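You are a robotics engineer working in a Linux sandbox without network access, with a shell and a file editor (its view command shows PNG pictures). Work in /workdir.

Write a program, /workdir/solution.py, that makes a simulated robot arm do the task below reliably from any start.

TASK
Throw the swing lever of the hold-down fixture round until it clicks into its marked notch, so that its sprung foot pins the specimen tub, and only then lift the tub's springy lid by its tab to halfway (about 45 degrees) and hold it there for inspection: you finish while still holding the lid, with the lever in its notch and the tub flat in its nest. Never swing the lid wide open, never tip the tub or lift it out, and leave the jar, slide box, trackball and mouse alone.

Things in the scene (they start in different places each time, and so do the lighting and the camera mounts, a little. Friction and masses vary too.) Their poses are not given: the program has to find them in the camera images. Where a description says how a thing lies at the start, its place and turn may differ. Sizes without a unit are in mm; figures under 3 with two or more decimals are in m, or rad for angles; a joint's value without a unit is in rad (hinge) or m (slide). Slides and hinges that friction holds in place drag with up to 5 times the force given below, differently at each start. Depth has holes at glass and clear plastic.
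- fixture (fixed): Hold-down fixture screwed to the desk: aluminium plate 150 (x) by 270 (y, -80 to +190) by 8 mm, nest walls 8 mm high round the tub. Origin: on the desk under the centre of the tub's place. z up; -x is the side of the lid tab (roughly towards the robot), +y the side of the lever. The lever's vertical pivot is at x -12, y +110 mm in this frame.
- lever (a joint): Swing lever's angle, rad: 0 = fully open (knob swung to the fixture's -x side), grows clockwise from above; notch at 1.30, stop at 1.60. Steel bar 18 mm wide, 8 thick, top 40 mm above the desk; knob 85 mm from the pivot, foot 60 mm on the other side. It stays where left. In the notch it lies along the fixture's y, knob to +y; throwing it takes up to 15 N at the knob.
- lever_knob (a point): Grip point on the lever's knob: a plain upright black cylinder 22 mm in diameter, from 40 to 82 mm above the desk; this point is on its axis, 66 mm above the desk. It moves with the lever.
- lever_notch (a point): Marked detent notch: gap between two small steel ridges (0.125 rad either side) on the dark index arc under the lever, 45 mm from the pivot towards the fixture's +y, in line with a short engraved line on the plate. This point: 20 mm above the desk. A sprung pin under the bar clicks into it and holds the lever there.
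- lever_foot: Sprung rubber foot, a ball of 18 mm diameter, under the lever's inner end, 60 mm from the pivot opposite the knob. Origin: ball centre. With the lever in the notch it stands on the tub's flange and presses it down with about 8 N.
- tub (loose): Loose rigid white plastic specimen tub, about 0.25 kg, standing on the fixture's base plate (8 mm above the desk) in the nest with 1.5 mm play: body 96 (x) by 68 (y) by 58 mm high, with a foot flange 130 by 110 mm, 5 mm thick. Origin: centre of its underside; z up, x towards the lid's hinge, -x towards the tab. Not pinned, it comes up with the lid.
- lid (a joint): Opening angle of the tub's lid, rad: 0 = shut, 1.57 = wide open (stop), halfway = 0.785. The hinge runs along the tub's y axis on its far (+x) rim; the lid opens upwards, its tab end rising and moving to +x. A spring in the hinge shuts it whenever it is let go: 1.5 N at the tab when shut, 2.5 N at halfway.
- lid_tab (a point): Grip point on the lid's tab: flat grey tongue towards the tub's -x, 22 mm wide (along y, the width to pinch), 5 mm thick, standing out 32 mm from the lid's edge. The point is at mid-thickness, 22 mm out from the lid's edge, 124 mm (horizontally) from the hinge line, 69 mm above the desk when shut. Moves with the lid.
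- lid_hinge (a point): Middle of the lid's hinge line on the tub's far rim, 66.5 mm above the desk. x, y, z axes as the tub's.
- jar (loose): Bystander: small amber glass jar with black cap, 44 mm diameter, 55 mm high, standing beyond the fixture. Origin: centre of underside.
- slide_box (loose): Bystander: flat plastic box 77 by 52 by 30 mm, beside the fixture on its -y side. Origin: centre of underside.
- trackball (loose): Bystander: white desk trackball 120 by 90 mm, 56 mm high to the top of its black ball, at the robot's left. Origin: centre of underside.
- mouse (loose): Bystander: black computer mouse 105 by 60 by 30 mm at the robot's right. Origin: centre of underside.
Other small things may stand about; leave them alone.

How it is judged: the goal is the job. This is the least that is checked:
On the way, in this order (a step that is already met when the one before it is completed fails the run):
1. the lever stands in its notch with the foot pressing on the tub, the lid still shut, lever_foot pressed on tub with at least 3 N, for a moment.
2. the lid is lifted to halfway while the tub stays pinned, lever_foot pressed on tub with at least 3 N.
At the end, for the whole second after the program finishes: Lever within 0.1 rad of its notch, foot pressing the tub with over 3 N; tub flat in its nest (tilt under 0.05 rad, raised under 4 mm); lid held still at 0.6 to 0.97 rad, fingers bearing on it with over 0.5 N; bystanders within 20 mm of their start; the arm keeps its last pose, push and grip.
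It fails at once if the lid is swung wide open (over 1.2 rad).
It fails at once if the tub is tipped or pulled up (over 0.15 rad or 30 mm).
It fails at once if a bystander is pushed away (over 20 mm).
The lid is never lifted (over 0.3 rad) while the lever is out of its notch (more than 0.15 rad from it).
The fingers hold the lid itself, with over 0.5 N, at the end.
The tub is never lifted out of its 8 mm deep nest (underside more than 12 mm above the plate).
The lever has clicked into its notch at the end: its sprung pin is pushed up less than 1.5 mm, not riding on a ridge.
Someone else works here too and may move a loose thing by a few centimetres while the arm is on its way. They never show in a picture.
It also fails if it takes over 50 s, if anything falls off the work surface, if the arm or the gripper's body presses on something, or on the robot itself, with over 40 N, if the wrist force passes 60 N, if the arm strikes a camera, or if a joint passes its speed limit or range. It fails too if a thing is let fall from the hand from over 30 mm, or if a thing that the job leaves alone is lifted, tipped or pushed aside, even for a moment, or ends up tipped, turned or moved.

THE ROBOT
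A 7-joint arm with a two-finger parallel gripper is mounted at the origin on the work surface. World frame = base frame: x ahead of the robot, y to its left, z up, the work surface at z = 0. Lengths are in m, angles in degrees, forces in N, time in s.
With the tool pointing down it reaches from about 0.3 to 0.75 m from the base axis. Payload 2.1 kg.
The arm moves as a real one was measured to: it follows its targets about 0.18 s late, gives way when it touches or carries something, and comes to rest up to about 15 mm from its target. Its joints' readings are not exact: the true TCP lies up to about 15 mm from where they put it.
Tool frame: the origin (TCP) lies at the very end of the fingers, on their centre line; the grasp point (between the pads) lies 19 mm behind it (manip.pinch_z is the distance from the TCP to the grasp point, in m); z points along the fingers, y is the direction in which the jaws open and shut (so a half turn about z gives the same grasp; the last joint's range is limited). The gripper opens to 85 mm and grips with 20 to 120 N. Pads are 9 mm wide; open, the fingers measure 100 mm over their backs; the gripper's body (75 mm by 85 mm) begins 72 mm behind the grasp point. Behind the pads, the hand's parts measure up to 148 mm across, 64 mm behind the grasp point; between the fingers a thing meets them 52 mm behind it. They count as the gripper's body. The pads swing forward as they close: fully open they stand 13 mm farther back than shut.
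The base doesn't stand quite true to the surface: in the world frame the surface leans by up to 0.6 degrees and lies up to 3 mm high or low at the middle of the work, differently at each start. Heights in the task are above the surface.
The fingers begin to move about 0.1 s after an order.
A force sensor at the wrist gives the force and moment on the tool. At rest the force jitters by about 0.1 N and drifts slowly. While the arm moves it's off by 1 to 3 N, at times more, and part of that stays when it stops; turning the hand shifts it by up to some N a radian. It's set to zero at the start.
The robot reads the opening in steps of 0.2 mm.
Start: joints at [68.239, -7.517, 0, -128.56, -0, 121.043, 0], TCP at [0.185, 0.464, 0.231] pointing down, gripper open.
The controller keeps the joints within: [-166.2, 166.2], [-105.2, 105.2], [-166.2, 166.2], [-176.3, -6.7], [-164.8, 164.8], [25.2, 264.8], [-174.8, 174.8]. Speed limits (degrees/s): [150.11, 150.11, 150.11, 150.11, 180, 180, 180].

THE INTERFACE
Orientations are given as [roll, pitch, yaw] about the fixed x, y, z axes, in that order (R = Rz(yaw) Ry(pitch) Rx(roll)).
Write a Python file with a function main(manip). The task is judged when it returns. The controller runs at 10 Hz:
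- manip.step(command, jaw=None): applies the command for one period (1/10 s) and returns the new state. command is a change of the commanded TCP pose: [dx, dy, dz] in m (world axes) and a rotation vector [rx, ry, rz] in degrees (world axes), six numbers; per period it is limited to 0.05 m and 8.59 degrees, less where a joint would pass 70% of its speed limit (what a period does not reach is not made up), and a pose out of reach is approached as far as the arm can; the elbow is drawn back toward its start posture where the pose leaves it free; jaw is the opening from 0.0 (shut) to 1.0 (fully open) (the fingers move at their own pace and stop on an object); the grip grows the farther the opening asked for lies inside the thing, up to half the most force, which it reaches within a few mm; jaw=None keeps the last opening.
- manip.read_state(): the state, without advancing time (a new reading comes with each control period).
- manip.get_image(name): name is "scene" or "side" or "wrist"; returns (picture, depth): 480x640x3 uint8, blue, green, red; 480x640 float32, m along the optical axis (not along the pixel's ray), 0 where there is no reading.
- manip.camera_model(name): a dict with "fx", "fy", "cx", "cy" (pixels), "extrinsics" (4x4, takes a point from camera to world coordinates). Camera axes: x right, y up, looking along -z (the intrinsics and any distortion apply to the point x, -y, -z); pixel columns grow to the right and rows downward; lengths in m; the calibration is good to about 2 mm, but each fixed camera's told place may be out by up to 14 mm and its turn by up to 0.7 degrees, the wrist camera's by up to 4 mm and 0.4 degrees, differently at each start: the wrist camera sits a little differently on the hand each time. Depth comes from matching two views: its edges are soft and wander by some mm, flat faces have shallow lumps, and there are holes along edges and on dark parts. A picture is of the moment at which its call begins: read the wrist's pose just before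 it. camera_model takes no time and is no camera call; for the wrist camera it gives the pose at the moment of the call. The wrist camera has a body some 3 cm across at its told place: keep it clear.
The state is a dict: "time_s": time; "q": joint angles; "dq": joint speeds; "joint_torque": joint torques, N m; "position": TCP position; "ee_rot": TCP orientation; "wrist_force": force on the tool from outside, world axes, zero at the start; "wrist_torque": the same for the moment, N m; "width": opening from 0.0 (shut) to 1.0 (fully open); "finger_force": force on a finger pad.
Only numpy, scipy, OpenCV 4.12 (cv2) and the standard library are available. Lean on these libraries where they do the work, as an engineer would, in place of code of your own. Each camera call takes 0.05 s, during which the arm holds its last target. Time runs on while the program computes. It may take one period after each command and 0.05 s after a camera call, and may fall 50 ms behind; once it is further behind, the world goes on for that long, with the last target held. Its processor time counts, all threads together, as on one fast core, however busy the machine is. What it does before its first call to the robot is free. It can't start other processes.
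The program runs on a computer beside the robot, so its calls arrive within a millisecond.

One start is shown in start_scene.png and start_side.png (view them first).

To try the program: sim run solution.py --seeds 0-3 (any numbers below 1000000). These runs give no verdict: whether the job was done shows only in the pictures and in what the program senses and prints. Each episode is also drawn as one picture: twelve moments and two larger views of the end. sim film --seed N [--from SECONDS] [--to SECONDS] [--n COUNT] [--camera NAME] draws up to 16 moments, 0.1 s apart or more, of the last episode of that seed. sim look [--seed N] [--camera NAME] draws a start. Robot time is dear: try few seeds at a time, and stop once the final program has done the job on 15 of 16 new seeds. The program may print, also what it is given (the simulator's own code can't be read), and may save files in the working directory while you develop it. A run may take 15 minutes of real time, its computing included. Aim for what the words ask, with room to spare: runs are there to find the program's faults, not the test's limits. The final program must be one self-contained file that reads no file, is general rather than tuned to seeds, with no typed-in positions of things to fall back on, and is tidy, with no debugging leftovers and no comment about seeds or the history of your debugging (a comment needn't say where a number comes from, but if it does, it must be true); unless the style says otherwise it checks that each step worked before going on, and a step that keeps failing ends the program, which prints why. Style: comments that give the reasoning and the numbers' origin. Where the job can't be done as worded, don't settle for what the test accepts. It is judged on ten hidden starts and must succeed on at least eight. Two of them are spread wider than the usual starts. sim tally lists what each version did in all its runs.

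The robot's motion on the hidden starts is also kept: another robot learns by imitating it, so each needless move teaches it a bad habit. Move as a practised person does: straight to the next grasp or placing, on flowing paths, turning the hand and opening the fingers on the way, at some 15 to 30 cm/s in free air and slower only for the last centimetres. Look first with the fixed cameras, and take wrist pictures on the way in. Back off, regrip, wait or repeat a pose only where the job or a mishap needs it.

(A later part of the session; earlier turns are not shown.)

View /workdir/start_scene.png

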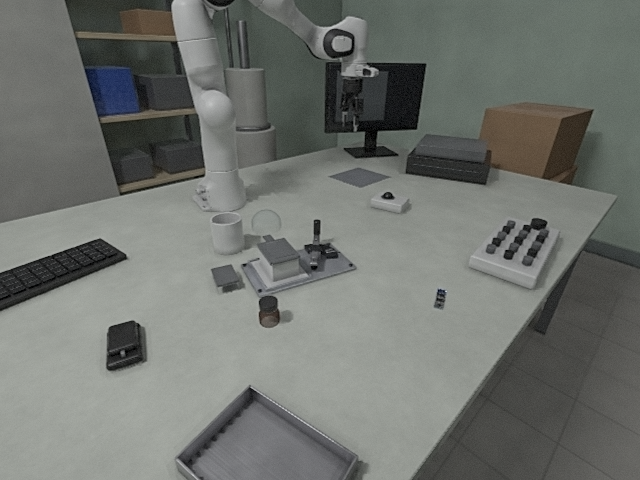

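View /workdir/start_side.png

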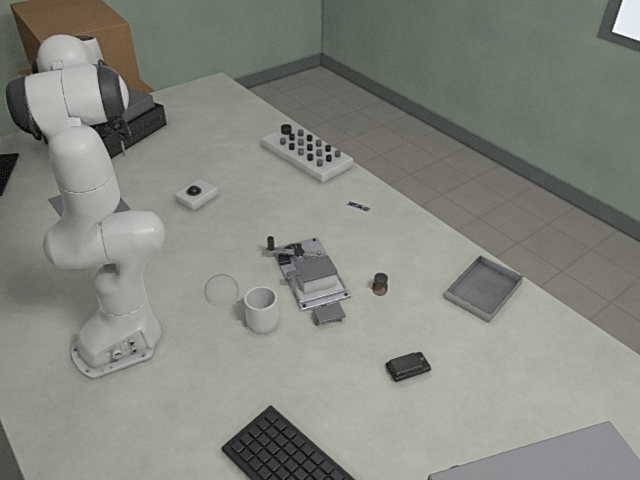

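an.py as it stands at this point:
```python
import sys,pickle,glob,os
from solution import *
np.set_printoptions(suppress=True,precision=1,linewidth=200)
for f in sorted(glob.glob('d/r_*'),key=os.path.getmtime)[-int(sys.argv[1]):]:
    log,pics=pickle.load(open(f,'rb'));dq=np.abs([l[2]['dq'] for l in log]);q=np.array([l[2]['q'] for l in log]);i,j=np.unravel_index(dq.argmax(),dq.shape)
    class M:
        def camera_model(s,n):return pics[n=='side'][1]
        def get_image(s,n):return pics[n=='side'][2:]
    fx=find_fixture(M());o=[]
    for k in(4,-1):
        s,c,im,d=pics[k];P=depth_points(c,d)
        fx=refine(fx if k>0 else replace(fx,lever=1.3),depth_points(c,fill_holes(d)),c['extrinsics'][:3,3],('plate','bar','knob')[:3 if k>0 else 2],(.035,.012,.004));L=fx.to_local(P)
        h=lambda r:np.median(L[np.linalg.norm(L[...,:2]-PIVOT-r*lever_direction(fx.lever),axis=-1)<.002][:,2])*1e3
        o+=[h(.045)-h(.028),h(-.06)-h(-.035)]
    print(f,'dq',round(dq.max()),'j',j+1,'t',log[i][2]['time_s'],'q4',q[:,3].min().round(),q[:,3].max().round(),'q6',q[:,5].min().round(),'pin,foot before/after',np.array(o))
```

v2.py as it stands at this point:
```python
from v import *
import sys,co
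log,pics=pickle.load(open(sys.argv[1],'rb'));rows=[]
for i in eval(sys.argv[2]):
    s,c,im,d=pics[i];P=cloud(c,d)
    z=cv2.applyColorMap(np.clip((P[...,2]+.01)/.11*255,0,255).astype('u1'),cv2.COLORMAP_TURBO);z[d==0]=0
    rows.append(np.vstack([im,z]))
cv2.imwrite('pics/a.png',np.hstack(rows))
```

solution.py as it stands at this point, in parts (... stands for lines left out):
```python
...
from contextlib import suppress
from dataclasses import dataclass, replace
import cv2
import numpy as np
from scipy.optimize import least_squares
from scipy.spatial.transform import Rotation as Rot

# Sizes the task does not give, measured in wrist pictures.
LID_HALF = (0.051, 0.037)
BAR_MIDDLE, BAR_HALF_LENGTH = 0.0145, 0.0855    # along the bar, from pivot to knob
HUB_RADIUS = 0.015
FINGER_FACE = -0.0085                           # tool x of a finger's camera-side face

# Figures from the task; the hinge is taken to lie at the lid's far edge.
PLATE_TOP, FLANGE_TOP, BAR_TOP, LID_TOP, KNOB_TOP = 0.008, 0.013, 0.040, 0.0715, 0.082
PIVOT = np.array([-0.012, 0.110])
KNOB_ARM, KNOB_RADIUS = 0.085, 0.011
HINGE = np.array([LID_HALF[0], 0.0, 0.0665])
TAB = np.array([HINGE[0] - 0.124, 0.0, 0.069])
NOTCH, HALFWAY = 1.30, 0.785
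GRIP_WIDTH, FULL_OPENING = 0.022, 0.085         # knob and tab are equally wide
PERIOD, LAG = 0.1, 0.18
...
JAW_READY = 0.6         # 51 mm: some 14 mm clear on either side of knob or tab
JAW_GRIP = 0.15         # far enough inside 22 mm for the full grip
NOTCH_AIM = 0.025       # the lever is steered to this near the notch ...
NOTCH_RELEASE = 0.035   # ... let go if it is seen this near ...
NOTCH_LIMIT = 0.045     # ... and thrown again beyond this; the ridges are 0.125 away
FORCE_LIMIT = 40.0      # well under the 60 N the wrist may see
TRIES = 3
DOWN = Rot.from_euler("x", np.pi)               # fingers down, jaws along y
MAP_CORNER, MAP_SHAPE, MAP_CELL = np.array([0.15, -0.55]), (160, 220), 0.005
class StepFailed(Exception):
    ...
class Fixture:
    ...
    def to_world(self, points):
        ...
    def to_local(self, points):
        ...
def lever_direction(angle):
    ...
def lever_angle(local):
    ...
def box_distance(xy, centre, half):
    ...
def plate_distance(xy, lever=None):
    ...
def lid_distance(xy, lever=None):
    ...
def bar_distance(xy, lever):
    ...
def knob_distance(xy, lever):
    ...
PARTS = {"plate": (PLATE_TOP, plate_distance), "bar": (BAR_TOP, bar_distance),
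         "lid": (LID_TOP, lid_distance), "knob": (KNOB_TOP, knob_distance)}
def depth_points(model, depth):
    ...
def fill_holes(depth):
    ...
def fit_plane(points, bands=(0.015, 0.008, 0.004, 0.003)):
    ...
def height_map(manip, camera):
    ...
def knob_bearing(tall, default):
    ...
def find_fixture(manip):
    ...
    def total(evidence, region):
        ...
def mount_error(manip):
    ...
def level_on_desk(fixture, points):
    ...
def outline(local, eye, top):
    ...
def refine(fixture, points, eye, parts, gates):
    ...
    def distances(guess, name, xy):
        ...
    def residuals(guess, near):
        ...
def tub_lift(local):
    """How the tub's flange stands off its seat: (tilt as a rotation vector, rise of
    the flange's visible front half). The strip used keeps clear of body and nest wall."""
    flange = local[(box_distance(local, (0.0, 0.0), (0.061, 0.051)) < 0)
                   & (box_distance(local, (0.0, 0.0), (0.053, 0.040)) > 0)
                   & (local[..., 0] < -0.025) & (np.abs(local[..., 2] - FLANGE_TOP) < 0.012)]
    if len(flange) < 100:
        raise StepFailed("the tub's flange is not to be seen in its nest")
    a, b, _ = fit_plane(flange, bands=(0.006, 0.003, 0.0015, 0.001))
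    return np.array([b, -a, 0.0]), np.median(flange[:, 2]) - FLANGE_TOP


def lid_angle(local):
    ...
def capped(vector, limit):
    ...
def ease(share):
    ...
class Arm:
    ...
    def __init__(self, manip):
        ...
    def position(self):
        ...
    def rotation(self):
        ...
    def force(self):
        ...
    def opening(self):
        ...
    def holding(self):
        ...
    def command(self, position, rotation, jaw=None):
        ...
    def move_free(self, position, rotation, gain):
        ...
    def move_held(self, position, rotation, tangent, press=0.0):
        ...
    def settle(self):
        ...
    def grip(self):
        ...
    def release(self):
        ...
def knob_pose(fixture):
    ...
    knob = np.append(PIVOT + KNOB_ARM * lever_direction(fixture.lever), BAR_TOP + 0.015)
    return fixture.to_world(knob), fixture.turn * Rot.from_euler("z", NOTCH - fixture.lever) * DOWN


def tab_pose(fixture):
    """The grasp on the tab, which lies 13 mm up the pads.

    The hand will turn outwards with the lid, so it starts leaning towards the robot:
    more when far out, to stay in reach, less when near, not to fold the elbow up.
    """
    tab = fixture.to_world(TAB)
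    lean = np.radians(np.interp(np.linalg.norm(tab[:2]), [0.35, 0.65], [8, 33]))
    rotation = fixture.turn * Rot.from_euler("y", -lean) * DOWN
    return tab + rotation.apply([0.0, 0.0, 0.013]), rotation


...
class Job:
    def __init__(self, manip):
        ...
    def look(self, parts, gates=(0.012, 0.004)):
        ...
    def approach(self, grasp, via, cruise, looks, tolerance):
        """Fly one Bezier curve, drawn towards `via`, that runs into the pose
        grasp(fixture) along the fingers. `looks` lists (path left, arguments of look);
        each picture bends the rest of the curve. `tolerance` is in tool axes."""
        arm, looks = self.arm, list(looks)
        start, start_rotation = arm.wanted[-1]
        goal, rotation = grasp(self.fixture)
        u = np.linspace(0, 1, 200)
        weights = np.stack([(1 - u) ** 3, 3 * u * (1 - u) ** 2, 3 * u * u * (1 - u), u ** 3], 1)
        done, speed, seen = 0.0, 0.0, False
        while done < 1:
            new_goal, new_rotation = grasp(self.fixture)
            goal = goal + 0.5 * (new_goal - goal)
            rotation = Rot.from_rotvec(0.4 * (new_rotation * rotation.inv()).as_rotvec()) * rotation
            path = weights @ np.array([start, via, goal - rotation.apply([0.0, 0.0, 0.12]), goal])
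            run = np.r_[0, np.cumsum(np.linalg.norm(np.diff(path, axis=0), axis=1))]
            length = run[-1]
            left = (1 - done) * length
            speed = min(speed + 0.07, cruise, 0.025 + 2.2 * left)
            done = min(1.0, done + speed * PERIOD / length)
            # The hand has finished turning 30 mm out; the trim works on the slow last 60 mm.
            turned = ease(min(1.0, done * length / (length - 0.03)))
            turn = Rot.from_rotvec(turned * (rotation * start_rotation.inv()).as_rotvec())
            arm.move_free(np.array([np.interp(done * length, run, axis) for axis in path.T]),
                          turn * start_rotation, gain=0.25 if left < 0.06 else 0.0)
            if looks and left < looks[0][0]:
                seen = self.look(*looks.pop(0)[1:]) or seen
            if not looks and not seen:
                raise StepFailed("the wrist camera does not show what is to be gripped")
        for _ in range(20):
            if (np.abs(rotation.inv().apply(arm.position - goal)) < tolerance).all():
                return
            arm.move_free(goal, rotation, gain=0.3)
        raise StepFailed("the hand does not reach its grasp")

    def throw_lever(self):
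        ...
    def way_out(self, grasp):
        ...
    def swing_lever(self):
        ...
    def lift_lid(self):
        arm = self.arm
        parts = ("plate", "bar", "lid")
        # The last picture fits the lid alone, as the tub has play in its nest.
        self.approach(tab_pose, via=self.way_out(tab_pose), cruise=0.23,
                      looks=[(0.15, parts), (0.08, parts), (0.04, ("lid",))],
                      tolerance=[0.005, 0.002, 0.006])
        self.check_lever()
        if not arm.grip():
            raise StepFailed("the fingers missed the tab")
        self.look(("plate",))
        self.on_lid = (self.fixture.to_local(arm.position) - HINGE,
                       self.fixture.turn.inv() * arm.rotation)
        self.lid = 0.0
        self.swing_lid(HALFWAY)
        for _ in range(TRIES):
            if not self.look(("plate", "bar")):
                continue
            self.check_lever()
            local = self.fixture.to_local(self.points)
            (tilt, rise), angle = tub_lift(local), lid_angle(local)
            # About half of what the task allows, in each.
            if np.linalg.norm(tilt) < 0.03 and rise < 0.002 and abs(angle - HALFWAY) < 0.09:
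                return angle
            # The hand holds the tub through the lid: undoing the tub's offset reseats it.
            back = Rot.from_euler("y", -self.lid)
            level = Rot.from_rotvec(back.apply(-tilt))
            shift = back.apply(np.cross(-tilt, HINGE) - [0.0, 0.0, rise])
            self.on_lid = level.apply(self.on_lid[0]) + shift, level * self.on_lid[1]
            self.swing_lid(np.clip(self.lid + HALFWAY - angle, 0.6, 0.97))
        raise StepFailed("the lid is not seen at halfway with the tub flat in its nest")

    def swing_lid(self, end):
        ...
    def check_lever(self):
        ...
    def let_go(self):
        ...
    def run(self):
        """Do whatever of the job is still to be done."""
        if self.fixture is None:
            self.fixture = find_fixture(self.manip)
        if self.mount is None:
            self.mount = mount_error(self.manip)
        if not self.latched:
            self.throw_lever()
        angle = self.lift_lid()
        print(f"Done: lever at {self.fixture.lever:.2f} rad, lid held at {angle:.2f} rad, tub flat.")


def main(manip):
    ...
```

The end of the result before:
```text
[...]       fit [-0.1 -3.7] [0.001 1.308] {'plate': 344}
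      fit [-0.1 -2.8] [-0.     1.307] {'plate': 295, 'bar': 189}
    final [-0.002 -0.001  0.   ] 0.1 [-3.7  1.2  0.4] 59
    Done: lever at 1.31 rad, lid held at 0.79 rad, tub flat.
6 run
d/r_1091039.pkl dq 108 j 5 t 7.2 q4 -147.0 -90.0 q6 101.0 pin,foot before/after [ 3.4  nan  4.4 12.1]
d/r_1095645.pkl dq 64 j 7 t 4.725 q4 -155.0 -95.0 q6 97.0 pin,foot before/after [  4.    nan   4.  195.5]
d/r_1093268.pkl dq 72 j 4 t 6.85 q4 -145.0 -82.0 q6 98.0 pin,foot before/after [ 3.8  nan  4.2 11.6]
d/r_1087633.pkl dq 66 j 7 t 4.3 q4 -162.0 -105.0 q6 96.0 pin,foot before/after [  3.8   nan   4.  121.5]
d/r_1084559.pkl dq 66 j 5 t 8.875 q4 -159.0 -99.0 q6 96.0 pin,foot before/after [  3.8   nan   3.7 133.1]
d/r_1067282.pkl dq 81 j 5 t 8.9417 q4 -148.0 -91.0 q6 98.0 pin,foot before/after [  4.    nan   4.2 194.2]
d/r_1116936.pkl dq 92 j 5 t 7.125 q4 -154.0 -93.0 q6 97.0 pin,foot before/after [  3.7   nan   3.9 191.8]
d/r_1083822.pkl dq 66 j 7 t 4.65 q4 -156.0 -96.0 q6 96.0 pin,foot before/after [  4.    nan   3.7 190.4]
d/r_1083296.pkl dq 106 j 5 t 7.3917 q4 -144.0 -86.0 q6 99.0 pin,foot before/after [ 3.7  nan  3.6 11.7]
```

```bash
cd /workdir; python3 - <<'E'
s=open('src.py').read()
for a,b in [('turned = ease(min(1.0, done * length / (length - 0.03)))','turned = min(1.0, done * length / (length - 0.04))'),('turning 30 mm out','turning 40 mm out'),
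('[0.35, 0.65], [8, 33]','[0.30, 0.65], [6, 33]'),('FINGER_FACE = -0.0085','FINGER_FACE = -0.008 '),
('tab = fixture.to_world(TAB)','tab = fixture.to_world(TAB + [0.003, 0.0, 0.0])     # 3 mm farther from its free end'),
('[0.005, 0.002, 0.006]','[0.005, 0.0025, 0.006]')]:
    assert a in s;s=s.replace(a,b)
open('src.py','w').write(s)
E
grep -v '#D$' src.py > solution.py
cat > inj.py <<'E'

# faults: lever left short of the notch on try 1; tub pulled up and rolled on try 2
_sw=Job.swing_lid;_th=Job.throw_lever;n=[0,0]
def th(s):
    global NOTCH_AIM,NOTCH_RELEASE
    n[0]+=1
    NOTCH_AIM,NOTCH_RELEASE=(.45,.6) if n[0]==1 else (.025,.035)
    _th(s)
def sw(s,e):
    n[1]+=1;_sw(s,e)
    if n[1]==1:
        a=s.arm;p,r=a.wanted[-1];c=s.fixture.to_world(np.array([0,.055,.008]));Q=Rot.from_rotvec(s.fixture.turn.apply([-.07,0,0]))
        for i in range(6):a.command(c+Q.apply(p-c),Q*r)
Job.swing_lid=sw;Job.throw_lever=th
E
cat src.py inj.py wrap.py > dev.py; sim run dev.py --seeds 3
```

```text
seed 3: ran (19.24 s, 0.19 s of it while the program computed)
  peaks (forces smoothed over 0.04 s; joint_speed as a share of its limit): {'wrist_N': 12.24, 'joint_speed': 0.69}
  printed:
    d/r_1091039.pkl
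    coarse 0.84 next 0.29 [ 0.6  -0.18  0.  ] 5.0 0.47
    mount [-0.1  0.4  0. ]
      fit [  2.8 -10.1] [-0.041  0.32 ] {'plate': 201, 'bar': 70, 'knob': 47}
      fit [-2.2  0.6] [-0.014  0.299] {'plate': 206, 'bar': 184, 'knob': 53}
      fit [0.2 1.2] [0.006 0.308] {'plate': 208, 'bar': 218, 'knob': 60}
    arrive 3.6917 waited 0 [ 0.7 -0.2 -7.3]
    swung 8 0.897 [-0.1 -0.4  1.8]
      fit [0.6 0.4] [0.01  0.935] {'plate': 217, 'bar': 222}
      fit [-1.7 -1.8] [-0.004  1.069] {'plate': 321, 'bar': 237, 'lid': 196}
      fit [-0.7  1. ] [-0.001  1.067] {'plate': 377, 'bar': 228, 'lid': 214}
      fit [-0.3  0.5] [0.013 1.067] {'lid': 198}
    arrive 7.4917 waited 1 [-0.1  0.2 -0.8]
    Try 1 of 3 failed: the lever stands at 1.07 rad, out of its notch.
      fit [ 0.8 -0.9] [-0.01   1.071] {'plate': 452, 'bar': 240, 'knob': 51}
      fit [ 0.7 -0.4] [-0.001  1.067] {'plate': 301, 'bar': 219, 'knob': 47}
      fit [1.3 0.1] [0.004 1.067] {'plate': 287, 'bar': 253, 'knob': 72}
    arrive 9.5417 waited 0 [-0.   1.5 -6.4]
    swung 9 1.284 [-0.8 -0.  -1. ]
      fit [0.3 0.1] [0.001 1.29 ] {'plate': 214, 'bar': 231}
      fit [-2. -1.] [-0.003  1.291] {'plate': 333, 'bar': 239, 'lid': 180}
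      fit [-0.7  1.2] [-0.001  1.287] {'plate': 365, 'bar': 239, 'lid': 227}
      fit [-0.9  0.6] [0.015 1.287] {'lid': 196}
    arrive 13.4417 waited 1 [ 0.2 -0.7 -2. ]
      fit [1.2 0.1] [-0.015  1.287] {'plate': 380}
      fit [0.2 0.5] [0.003 1.287] {'plate': 378}
      fit [-0.9 -0.4] [0.    1.287] {'plate': 358}
      fit [-0.3 -3.4] [0.    1.287] {'plate': 383}
      fit [ 0.6 -2.5] [-0.003  1.289] {'plate': 299, 'bar': 205}
    final [-0.038 -0.003  0.   ] 1.6 [-5.6 -0.6  1.8] 59
      fit [-0.6 -0.4] [-0.     1.289] {'plate': 323, 'bar': 210}
    final [-0.    -0.003  0.   ] -0.0 [-5.2  2.9  1.1] 59
    Done: lever at 1.29 rad, lid held at 0.77 rad, tub flat.
seed 3 drawn, picture: /workdir/pics/film_21_3.png
1 run
```

```bash
cd /workdir; python3 - <<'E'
import pickle,numpy as np
np.set_printoptions(suppress=True,precision=0,linewidth=200)
log,_=pickle.load(open('d/r_1091039.pkl','rb'))
for c,j,s in log:
    if 11.2<s['time_s']<13.5 or abs(s['dq']).max()>85:print(round(s['time_s'],1),s['q'],s['dq'],c[:3]*1e3,c[3:])
E
```

```text
6.5 [   5.   -2.  -21. -147.   23.  164.  -40.] [   1.    6.   -9.  -10.  109.   26. -101.] [  1. -14. -13.] [ 0. -2. -1.]
6.6 [   5.   -0.  -22. -147.   39.  167.  -54.] [ -0.  13.  -2.   0.  85.  13. -83.] [  2.  -8. -12.] [ 0. -1. -0.]
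6.7 [   6.    1.  -22. -147.   48.  168.  -63.] [  0.  16.   2.   3.  93.   9. -87.] [  2.  -4. -11.] [-0. -0.  0.]
7.9 [  -3.   13.  -13. -138.   63.  169.  -82.] [   6.   -9.  -12.   -1. -100.   -6.   82.] [ 1.  7. 20.] [-0.  2.  1.]
8.0 [  -2.   12.  -15. -138.   51.  168.  -72.] [  19.  -18.  -26.   -1. -120.  -21.  100.] [ 2. 17. 22.] [-0.  3.  1.]
8.1 [   0.    9.  -18. -138.   39.  165.  -62.] [  23.  -26.  -24.    0. -124.  -34.  107.] [ 3. 23. 15.] [-0.  3.  1.]
8.2 [   2.    7.  -19. -138.   27.  161.  -51.] [  20.  -30.   -8.   -0. -111.  -41.  105.] [ 3. 27.  8.] [-0.  3.  1.]
11.3 [   7.   19.   -7. -124.    3.  143.   -3.] [-2. -0.  3.  0.  0.  0. -0.] [-0. -0.  7.] [ 0. -1.  0.]
11.4 [   7.   19.   -6. -124.    3.  144.   -3.] [-2. -1.  2. -0.  0.  2. -0.] [-1. -2. 14.] [ 0. -1.  0.]
11.5 [   7.   18.   -6. -124.    3.  144.   -3.] [-2. -7.  1. -0. -0.  4. -0.] [-4. -7. 19.] [ 0. -2.  0.]
11.6 [   7.   17.   -6. -124.    3.  144.   -3.] [ -5. -20.  -0.  -8.  -0.   7.  -0.] [ -6. -13.  18.] [ 0. -2.  0.]
11.7 [   6.   14.   -6. -125.    3.  145.   -4.] [-10. -32.  -0. -20.  -0.  10.  -6.] [ -8. -17.  14.] [ 0. -2.  0.]
11.8 [   4.   11.   -6. -128.    3.  146.   -5.] [-15. -37.  -1. -29.   0.  15. -16.] [ -8. -19.   9.] [ 0. -2.  0.]
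11.9 [   3.    7.   -7. -131.    3.  148.   -7.] [-17. -35.  -6. -33.  -0.  21. -25.] [ -8. -21.   5.] [ 0. -2.  0.]
12.0 [   1.    4.   -7. -134.    3.  151.  -10.] [-17. -29.  -8. -35.  11.  27. -36.] [ -8. -22.   1.] [ 0. -2.  0.]
12.1 [  -1.    1.   -8. -138.    5.  154.  -14.] [-15. -21. -11. -33.  28.  32. -50.] [ -7. -22.  -2.] [ 0. -2.  0.]
12.2 [  -2.   -1.  -10. -142.   10.  158.  -22.] [ -8.  -7. -10. -22.  37.  27. -52.] [ -6. -22.  -7.] [ 0. -2.  0.]
12.3 [  -3.   -1.  -11. -144.   15.  161.  -28.] [ -1.   0. -11. -17.  72.  31. -79.] [ -4. -20. -11.] [ 0. -2.  0.]
12.4 [  -3.   -1.  -12. -146.   24.  164.  -38.] [  -0.    3.   -9.  -12.  107.   27. -100.] [ -1. -15. -13.] [ 0. -2.  0.]
12.6 [  -3.    0.  -13. -146.   40.  167.  -53.] [ -0.  11.  -3.   0.  85.  13. -93.] [  1.  -9. -13.] [ 0. -1. -0.]
12.7 [  -3.    1.  -13. -146.   49.  168.  -63.] [  0.  14.   1.   1.  92.  10. -95.] [  1.  -5. -10.] [-1. -0.  1.]
12.8 [  -3.    3.  -13. -146.   57.  169.  -71.] [ -5.  17.   6.   6.  62.   7. -70.] [ 3. -5. -9.] [-1.  0.  1.]
12.9 [  -4.    6.  -12. -145.   63.  170.  -78.] [ -7.  17.   8.  10.  25.   3. -33.] [ 3. -4. -8.] [-0. -0.  1.]
13.0 [  -5.    7.  -11. -143.   66.  170.  -82.] [-10.  16.  10.  12.  24.   1. -31.] [ 4. -3. -5.] [-0. -0.  0.]
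13.1 [  -6.    9.  -10. -142.   68.  170.  -84.] [-11.  15.  10.  13.  21.   1. -26.] [ 4. -3. -4.] [-0. -0.  0.]
13.2 [  -7.   10.   -9. -141.   70.  170.  -87.] [-11.  13.  10.  12.  17.   0. -21.] [ 3. -2. -4.] [ 0. -0. -0.]
13.3 [  -8.   11.   -8. -140.   71.  170.  -89.] [-10.  11.   9.  10.  13.   0. -15.] [ 1. -1. -2.] [ 0. -0. -0.]
13.4 [  -9.   12.   -7. -139.   72.  170.  -90.] [-9.  8.  7.  7.  7.  0. -8.] [ 1. -1. -1.] [ 0. -0. -0.]
14.4 [ -11.   13.   -5. -139.   56.  169.  -75.] [ 12.  -2. -19.  -2. -87. -13.  79.] [-1.  0.  5.] [-0.  2. -0.]
```

```bash
cd /workdir; python3 - <<'E'
s=open('src.py').read()
for a,b in [('[0.30, 0.65], [6, 33]','[0.36, 0.44, 0.53, 0.67], [8, 12, 12, 33]'),
('''    The hand will turn outwards with the lid, so it starts leaning towards the robot:
    more when far out, to stay in reach, less when near, not to fold the elbow up.
''','''    The hand will turn outwards with the lid, so it starts leaning towards the robot,
    but little: much lean lines up joints 5 and 7, which then spin. Far out it needs
    more to stay in reach, and close in less, not to fold the elbow to its limit.
'''),
('''            speed = min(speed + 0.07, cruise, 0.025 + 2.2 * left)
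''','''            # Ease off when a joint nears the controller's cap (105 degrees/s at the least).
            hurried = np.abs(arm.state["dq"]).max() > 80
            speed = min(0.8 * speed + 0.01 if hurried else speed + 0.07, cruise, 0.025 + 2.2 * left)
''')]:
    assert a in s,a;s=s.replace(a,b)
open('src.py','w').write(s)
E
grep -v '#D$' src.py > solution.py
cat src.py wrap.py > dev.py; sim run dev.py --seeds 2-3 | grep -v -e drawn -e '  fit'
sed -i 's/\[8, 12, 12, 33\]/[8,8,8,8]/; s/    if len(flange) < 100:/    print("flange",len(flange))\n&/' dev.py; sim run dev.py --seeds 1 | tail -9; python3 an.py 3 2>/dev/null
```

```text
seed 2: ran (12.65 s, 0.2 s of it while the program computed)
  peaks (forces smoothed over 0.04 s; joint_speed as a share of its limit): {'wrist_N': 10.63, 'joint_speed': 0.38}
  printed:
    d/r_1093268.pkl
    coarse 0.78 next 0.30 [ 0.65 -0.09  0.  ] -15.0 0.19
    mount [ 3.  -0.2  0. ]
    arrive 3.7 waited 1 [ 0.5 -0.7 -5.2]
    swung 15 1.28 [-2.3  0.6 -2.7]
    arrive 8.2 waited 1 [-3.2 -1.2 -5. ]
    final [-0.002 -0.003  0.   ] 0.1 [-4.   0.8  0.2] 59
    Done: lever at 1.31 rad, lid held at 0.80 rad, tub flat.
seed 3: ran (12.71 s, 0.16 s of it while the program computed)
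  peaks (forces smoothed over 0.04 s; joint_speed as a share of its limit): {'wrist_N': 12.39, 'joint_speed': 0.38}
  printed:
    d/r_1091039.pkl
    coarse 0.84 next 0.29 [ 0.6  -0.18  0.  ] 5.0 0.47
    mount [-0.1  0.4  0. ]
    arrive 3.6583 waited 0 [ 0.7 -0.2 -7.3]
    swung 15 1.277 [-2.5  0.7 -1.2]
    arrive 8.2583 waited 2 [-3.2 -1.5 -1.9]
    final [-0.001  0.004  0.   ] 0.1 [-3.9  0.3  0.7] 59
    Done: lever at 1.31 rad, lid held at 0.79 rad, tub flat.
2 run
      fit [ 0.1 -0.3] [0.   1.31] {'plate': 326}
      fit [ 0.7 -3. ] [-0.003  1.31 ] {'plate': 275}
      fit [ 0.5 -3.2] [-0.003  1.31 ] {'plate': 262}
      fit [ 0.3 -1.7] [0.003 1.305] {'plate': 173, 'bar': 130}
    flange 764
    final [ 0.024 -0.013  0.   ] 0.2 [-3.7 -0.8  0.5] 59
    Done: lever at 1.30 rad, lid held at 0.79 rad, tub flat.
seed 1 drawn, picture: /workdir/pics/film_24_1.png
1 run
d/r_1091039.pkl dq 68 j 7 t 4.7583 q4 -143.0 -75.0 q6 87.0 pin,foot before/after [ 3.5  nan  4.3 12.3]
d/r_1093268.pkl dq 66 j 7 t 4.9 q4 -140.0 -68.0 q6 86.0 pin,foot before/after [  3.8   nan   4.5 192.8]
d/r_1087522.pkl dq 66 j 7 t 3.6833 q4 -157.0 -93.0 q6 84.0 pin,foot before/after [4.2 9.8 4.3 nan]
```

```bash
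cd /workdir; cat > an2.py <<'E'
import pickle,glob,os
from solution import *
np.set_printoptions(suppress=True,precision=3,linewidth=200)
r=[]
for f in sorted(glob.glob('d/r_*'),key=os.path.getmtime):
    log,pics=pickle.load(open(f,'rb'))
    class M:
        def camera_model(s,n):return pics[n=='side'][1]
        def get_image(s,n):return pics[n=='side'][2:]
    fx=find_fixture(M());s,c,im,d=pics[-1];P=depth_points(c,fill_holes(d))
    for _ in(0,1):fx=refine(replace(fx,lever=1.3),P,c['extrinsics'][:3,3],('plate','bar'),(.035,.012,.004))
    L=fx.to_local(P);a=tub_lift(L);L2=L.copy();L2[cv2.dilate(np.uint8(L[...,2]>.03),np.ones((9,9),'u1'))>0]=np.nan;print(f,a[0],tub_lift(L2)[0])
    z=cv2.applyColorMap(np.clip(np.nan_to_num(L[...,2]-.007)/.012*255,0,255).astype('u1'),cv2.COLORMAP_TURBO)
    m=(box_distance(L2,(0,0),(.061,.051))<0)&(box_distance(L2,(0,0),(.053,.04))>0)&(L2[...,0]<-.025)&(abs(L2[...,2]-.013)<.012);im=im.copy();im[m,2]=255
    r.append(cv2.resize(np.vstack([im[230:400,140:430],z[230:400,140:430]]),None,fx=2,fy=2))
cv2.imwrite('pics/a.png',np.hstack(r[-3:]))
E
python3 an2.py
```

View /workdir/pics/a.png

```text
d/r_1077487.pkl [-0.016 -0.006  0.   ] [-0.015 -0.004  0.   ]
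d/r_1095645.pkl [-0.003 -0.01   0.   ] [-0.002 -0.008  0.   ]
d/r_1087633.pkl [-0.002  0.01   0.   ] [0.007 0.011 0.   ]
d/r_1084559.pkl [0.001 0.01  0.   ] [0.003 0.011 0.   ]
d/r_1067282.pkl [-0.003 -0.     0.   ] [-0.002  0.002  0.   ]
d/r_1116936.pkl [-0.001 -0.004  0.   ] [-0.    -0.001  0.   ]
d/r_1083822.pkl [-0.002 -0.002  0.   ] [-0.001  0.001  0.   ]
d/r_1083296.pkl [-0.002 -0.003  0.   ] [-0.001  0.     0.   ]
d/r_1091039.pkl [-0.001  0.004  0.   ] [0.    0.007 0.   ]
d/r_1093268.pkl [-0.002 -0.003  0.   ] [-0.002 -0.001  0.   ]
d/r_1087522.pkl [ 0.024 -0.014  0.   ] [ 0.053 -0.012  0.   ]
```

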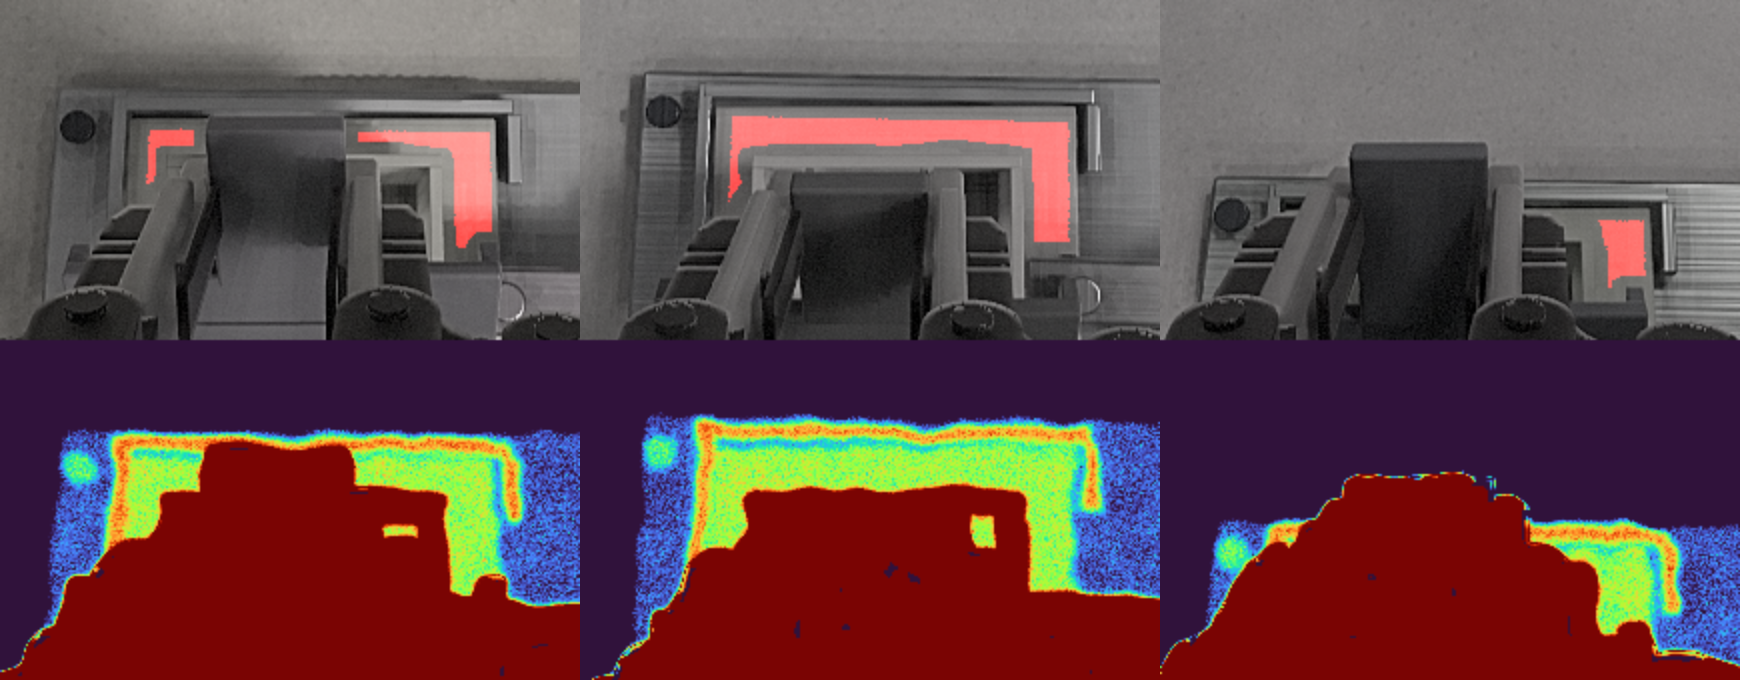

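```bash
cd /workdir; python3 - <<'E'
s=open('src.py').read()
for a,b in [('[0.36, 0.44, 0.53, 0.67], [8, 12, 12, 33]','[0.36, 0.41, 0.56, 0.67], [9, 17, 17, 33]'),
('''    The hand will turn outwards with the lid, so it starts leaning towards the robot,
    but little: much lean lines up joints 5 and 7, which then spin. Far out it needs
    more to stay in reach, and close in less, not to fold the elbow to its limit.
''','''    The hand will turn outwards with the lid, so it starts leaning towards the robot.
    17 degrees leaves both front corners of the flange in view at the end; more lines
    up joints 5 and 7, which then spin. Far out the hand needs more all the same, to
    stay in reach, and close in less, not to fold the elbow to its limit.
'''),
('''    return np.array([b, -a, 0.0]), np.median''','''    if (flange[:, 1] < 0).sum() < 20:
        b = 0.0     # the fingers hide the -y corner, and one corner cannot show a roll
    return np.array([b, -a, 0.0]), np.median''')]:
    assert a in s,a;s=s.replace(a,b)
s=s.replace('''                return angle
''','''                print(f"Done: lever at {self.fixture.lever:.3f} rad, lid held at {angle:.2f} rad, "
                      f"tub tilted {np.linalg.norm(tilt):.3f} rad and raised {1000 * rise:.1f} mm.")
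                return
''').replace('''        angle = self.lift_lid()
        print(f"Done: lever at {self.fixture.lever:.2f} rad, lid held at {angle:.2f} rad, tub flat.")
''','''        self.lift_lid()
''')
open('src.py','w').write(s)
E
grep -v '#D$' src.py > solution.py; grep -n 'print\|ALL' solution.py; sim run solution.py --seeds 100-107
```

```text
544:                print(f"Done: lever at {self.fixture.lever:.3f} rad, lid held at {angle:.2f} rad, "
605:            print(f"Try {attempt} of {TRIES} failed: {failure}.")
607:    print("Giving up: the job is not done.")
seed 100: ran (12.45 s, 0.2 s of it while the program computed)
  peaks (forces smoothed over 0.04 s; joint_speed as a share of its limit): {'wrist_N': 10.99, 'joint_speed': 0.36}
  printed:
    Done: lever at 1.304 rad, lid held at 0.79 rad, tub tilted 0.009 rad and raised 0.2 mm.
seed 101: ran (12.56 s, 0.21 s of it while the program computed)
  peaks (forces smoothed over 0.04 s; joint_speed as a share of its limit): {'wrist_N': 12.32, 'joint_speed': 0.36}
  printed:
    Done: lever at 1.306 rad, lid held at 0.79 rad, tub tilted 0.007 rad and raised 0.1 mm.
seed 102: ran (12.06 s, 0.21 s of it while the program computed)
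  peaks (forces smoothed over 0.04 s; joint_speed as a share of its limit): {'wrist_N': 10.41, 'joint_speed': 0.35}
  printed:
    Done: lever at 1.289 rad, lid held at 0.80 rad, tub tilted 0.006 rad and raised 0.1 mm.
seed 103: ran (12.65 s, 0.2 s of it while the program computed)
  peaks (forces smoothed over 0.04 s; joint_speed as a share of its limit): {'wrist_N': 13.0, 'joint_speed': 0.38}
  printed:
    Done: lever at 1.283 rad, lid held at 0.78 rad, tub tilted 0.006 rad and raised 0.2 mm.
seed 104: ran (12.26 s, 0.21 s of it while the program computed)
  peaks (forces smoothed over 0.04 s; joint_speed as a share of its limit): {'wrist_N': 7.58, 'joint_speed': 0.42}
  printed:
    Done: lever at 1.310 rad, lid held at 0.80 rad, tub tilted 0.004 rad and raised 0.1 mm.
seed 105: ran (11.95 s, 0.2 s of it while the program computed)
  peaks (forces smoothed over 0.04 s; joint_speed as a share of its limit): {'wrist_N': 9.76, 'joint_speed': 0.36}
  printed:
    Done: lever at 1.298 rad, lid held at 0.79 rad, tub tilted 0.006 rad and raised 0.2 mm.
seed 106: ran (12.92 s, 0.17 s of it while the program computed)
  peaks (forces smoothed over 0.04 s; joint_speed as a share of its limit): {'wrist_N': 13.19, 'joint_speed': 0.37}
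  printed:
    Done: lever at 1.278 rad, lid held at 0.77 rad, tub tilted 0.004 rad and raised 0.1 mm.
seed 107: ran (12.65 s, 0.2 s of it while the program computed)
  peaks (forces smoothed over 0.04 s; joint_speed as a share of its limit): {'wrist_N': 12.56, 'joint_speed': 0.37}
  printed:
    Done: lever at 1.291 rad, lid held at 0.79 rad, tub tilted 0.010 rad and raised 0.1 mm.
seed 100 drawn, picture: /workdir/pics/film_32_100.png
seed 101 drawn, picture: /workdir/pics/film_32_101.png
seed 102 drawn, picture: /workdir/pics/film_32_102.png
seed 103 drawn, picture: /workdir/pics/film_32_103.png
seed 104 drawn, picture: /workdir/pics/film_32_104.png
seed 105 drawn, picture: /workdir/pics/film_32_105.png
seed 106 drawn, picture: /workdir/pics/film_32_106.png
seed 107 drawn, picture: /workdir/pics/film_32_107.png
8 run
```

```bash
cd /workdir; sim run solution.py --seeds 108-115; python3 - <<'E'
import cv2,glob,numpy as np
r=[cv2.resize(cv2.imread(glob.glob(f'pics/film_*_{s}.png')[0])[675:],None,fx=.6,fy=.6,interpolation=cv2.INTER_AREA) for s in range(100,116)]
r+=[r[0]*0]*2
cv2.imwrite('pics/a.png',np.vstack([np.hstack(r[i:i+3]) for i in range(0,18,3)]))
E
```

View /workdir/pics/a.png

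```text
seed 108: ran (12.74 s, 0.19 s of it while the program computed)
  peaks (forces smoothed over 0.04 s; joint_speed as a share of its limit): {'wrist_N': 11.52, 'joint_speed': 0.38}
  printed:
    Done: lever at 1.311 rad, lid held at 0.79 rad, tub tilted 0.004 rad and raised 0.2 mm.
seed 109: ran (12.74 s, 0.19 s of it while the program computed)
  peaks (forces smoothed over 0.04 s; joint_speed as a share of its limit): {'wrist_N': 9.32, 'joint_speed': 0.38}
  printed:
    Done: lever at 1.307 rad, lid held at 0.79 rad, tub tilted 0.009 rad and raised 0.3 mm.
seed 110: ran (12.75 s, 0.2 s of it while the program computed)
  peaks (forces smoothed over 0.04 s; joint_speed as a share of its limit): {'wrist_N': 12.39, 'joint_speed': 0.38}
  printed:
    Done: lever at 1.301 rad, lid held at 0.79 rad, tub tilted 0.005 rad and raised 0.2 mm.
seed 111: ran (12.92 s, 0.17 s of it while the program computed)
  peaks (forces smoothed over 0.04 s; joint_speed as a share of its limit): {'wrist_N': 13.6, 'joint_speed': 0.39}
  printed:
    Done: lever at 1.281 rad, lid held at 0.77 rad, tub tilted 0.003 rad and raised 0.1 mm.
seed 112: ran (12.14 s, 0.19 s of it while the program computed)
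  peaks (forces smoothed over 0.04 s; joint_speed as a share of its limit): {'wrist_N': 9.21, 'joint_speed': 0.36}
  printed:
    Done: lever at 1.329 rad, lid held at 0.79 rad, tub tilted 0.008 rad and raised 0.2 mm.
seed 113: ran (12.67 s, 0.23 s of it while the program computed)
  peaks (forces smoothed over 0.04 s; joint_speed as a share of its limit): {'wrist_N': 12.34, 'joint_speed': 0.38}
  printed:
    Done: lever at 1.287 rad, lid held at 0.79 rad, tub tilted 0.007 rad and raised 0.3 mm.
seed 114: ran (12.35 s, 0.2 s of it while the program computed)
  peaks (forces smoothed over 0.04 s; joint_speed as a share of its limit): {'wrist_N': 11.7, 'joint_speed': 0.37}
  printed:
    Done: lever at 1.300 rad, lid held at 0.80 rad, tub tilted 0.002 rad and raised 0.1 mm.
seed 115: ran (12.76 s, 0.21 s of it while the program computed)
  peaks (forces smoothed over 0.04 s; joint_speed as a share of its limit): {'wrist_N': 13.31, 'joint_speed': 0.39}
  printed:
    Done: lever at 1.301 rad, lid held at 0.79 rad, tub tilted 0.005 rad and raised 0.1 mm.
seed 108 drawn, picture: /workdir/pics/film_40_108.png
seed 109 drawn, picture: /workdir/pics/film_40_109.png
seed 110 drawn, picture: /workdir/pics/film_40_110.png
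seed 111 drawn, picture: /workdir/pics/film_40_111.png
seed 112 drawn, picture: /workdir/pics/film_40_112.png
seed 113 drawn, picture: /workdir/pics/film_40_113.png
seed 114 drawn, picture: /workdir/pics/film_40_114.png
seed 115 drawn, picture: /workdir/pics/film_40_115.png
8 run
```

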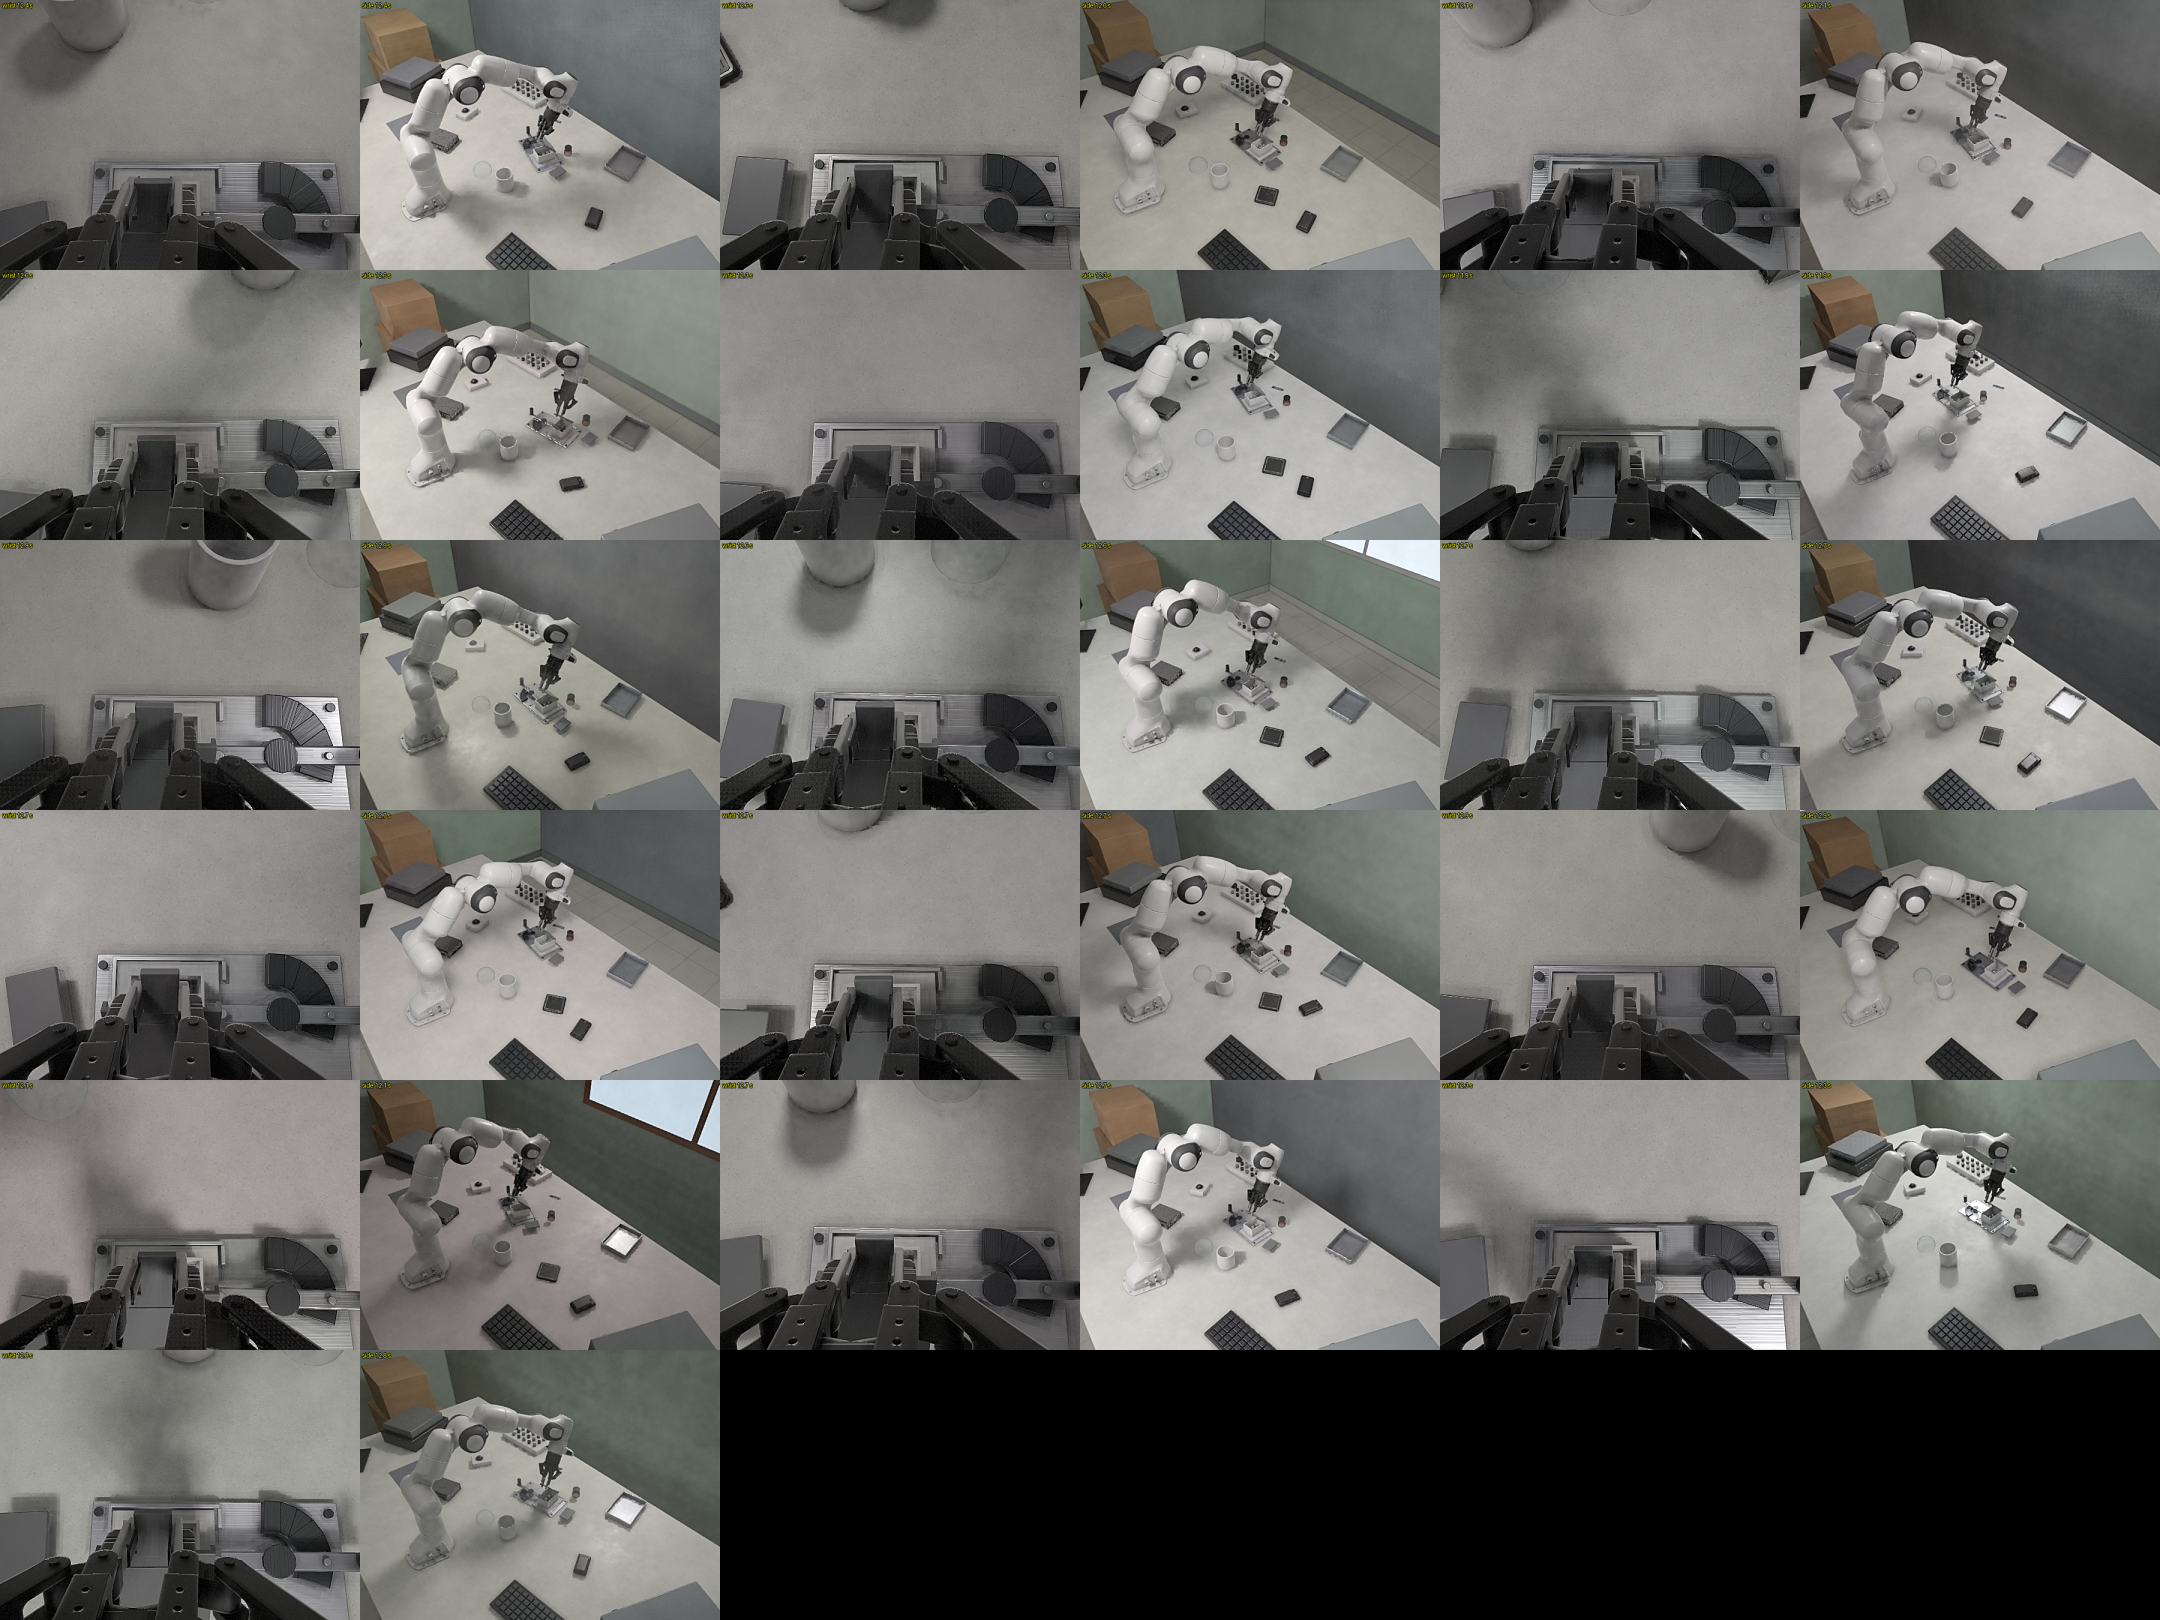

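```bash
cd /workdir; grep -nE 'seed|pickle|open\(|#D|TODO' solution.py; grep -n '^import\|^from' solution.py; python3 -m py_compile solution.py && echo ok; sim tally | tail -20
```

```text
11:from contextlib import suppress
12:from dataclasses import dataclass, replace
14:import cv2
15:import numpy as np
16:from scipy.optimize import least_squares
17:from scipy.spatial.transform import Rotation as Rot
ok
version 1, grab.py: 6 runs, on seeds 0-5; peak wrist force 0 N, highest fall 0 mm, largest shift of a thing to be left alone 0 mm
version 2, sv.py: 3 runs, on seeds 0-2; peak wrist force 1 N, highest fall 0 mm, largest shift of a thing to be left alone 0 mm
version 3, dev.py: 2 runs, on seeds 0-1; peak wrist force 19 N, highest fall 0 mm, largest shift of a thing to be left alone 0 mm
version 4, dev.py: 3 runs, on seeds 2-4; peak wrist force 12 N, highest fall 0 mm, largest shift of a thing to be left alone 0 mm
version 5, dev.py: 6 runs, on seeds 5-10; peak wrist force 13 N, highest fall 0 mm, largest shift of a thing to be left alone 0 mm
version 6, dev.py: 1 runs, on seeds 3; peak wrist force 12 N, highest fall 0 mm, largest shift of a thing to be left alone 0 mm
version 7, dev.py: 2 runs, on seeds 2-3; peak wrist force 12 N, highest fall 0 mm, largest shift of a thing to be left alone 0 mm
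version 8, dev.py: 1 runs, on seeds 1; peak wrist force 12 N, highest fall 0 mm, largest shift of a thing to be left alone 0 mm
version 9, solution.py as it stands: 16 runs, on seeds 100-115; peak wrist force 14 N, highest fall 0 mm, largest shift of a thing to be left alone 0 mm
```

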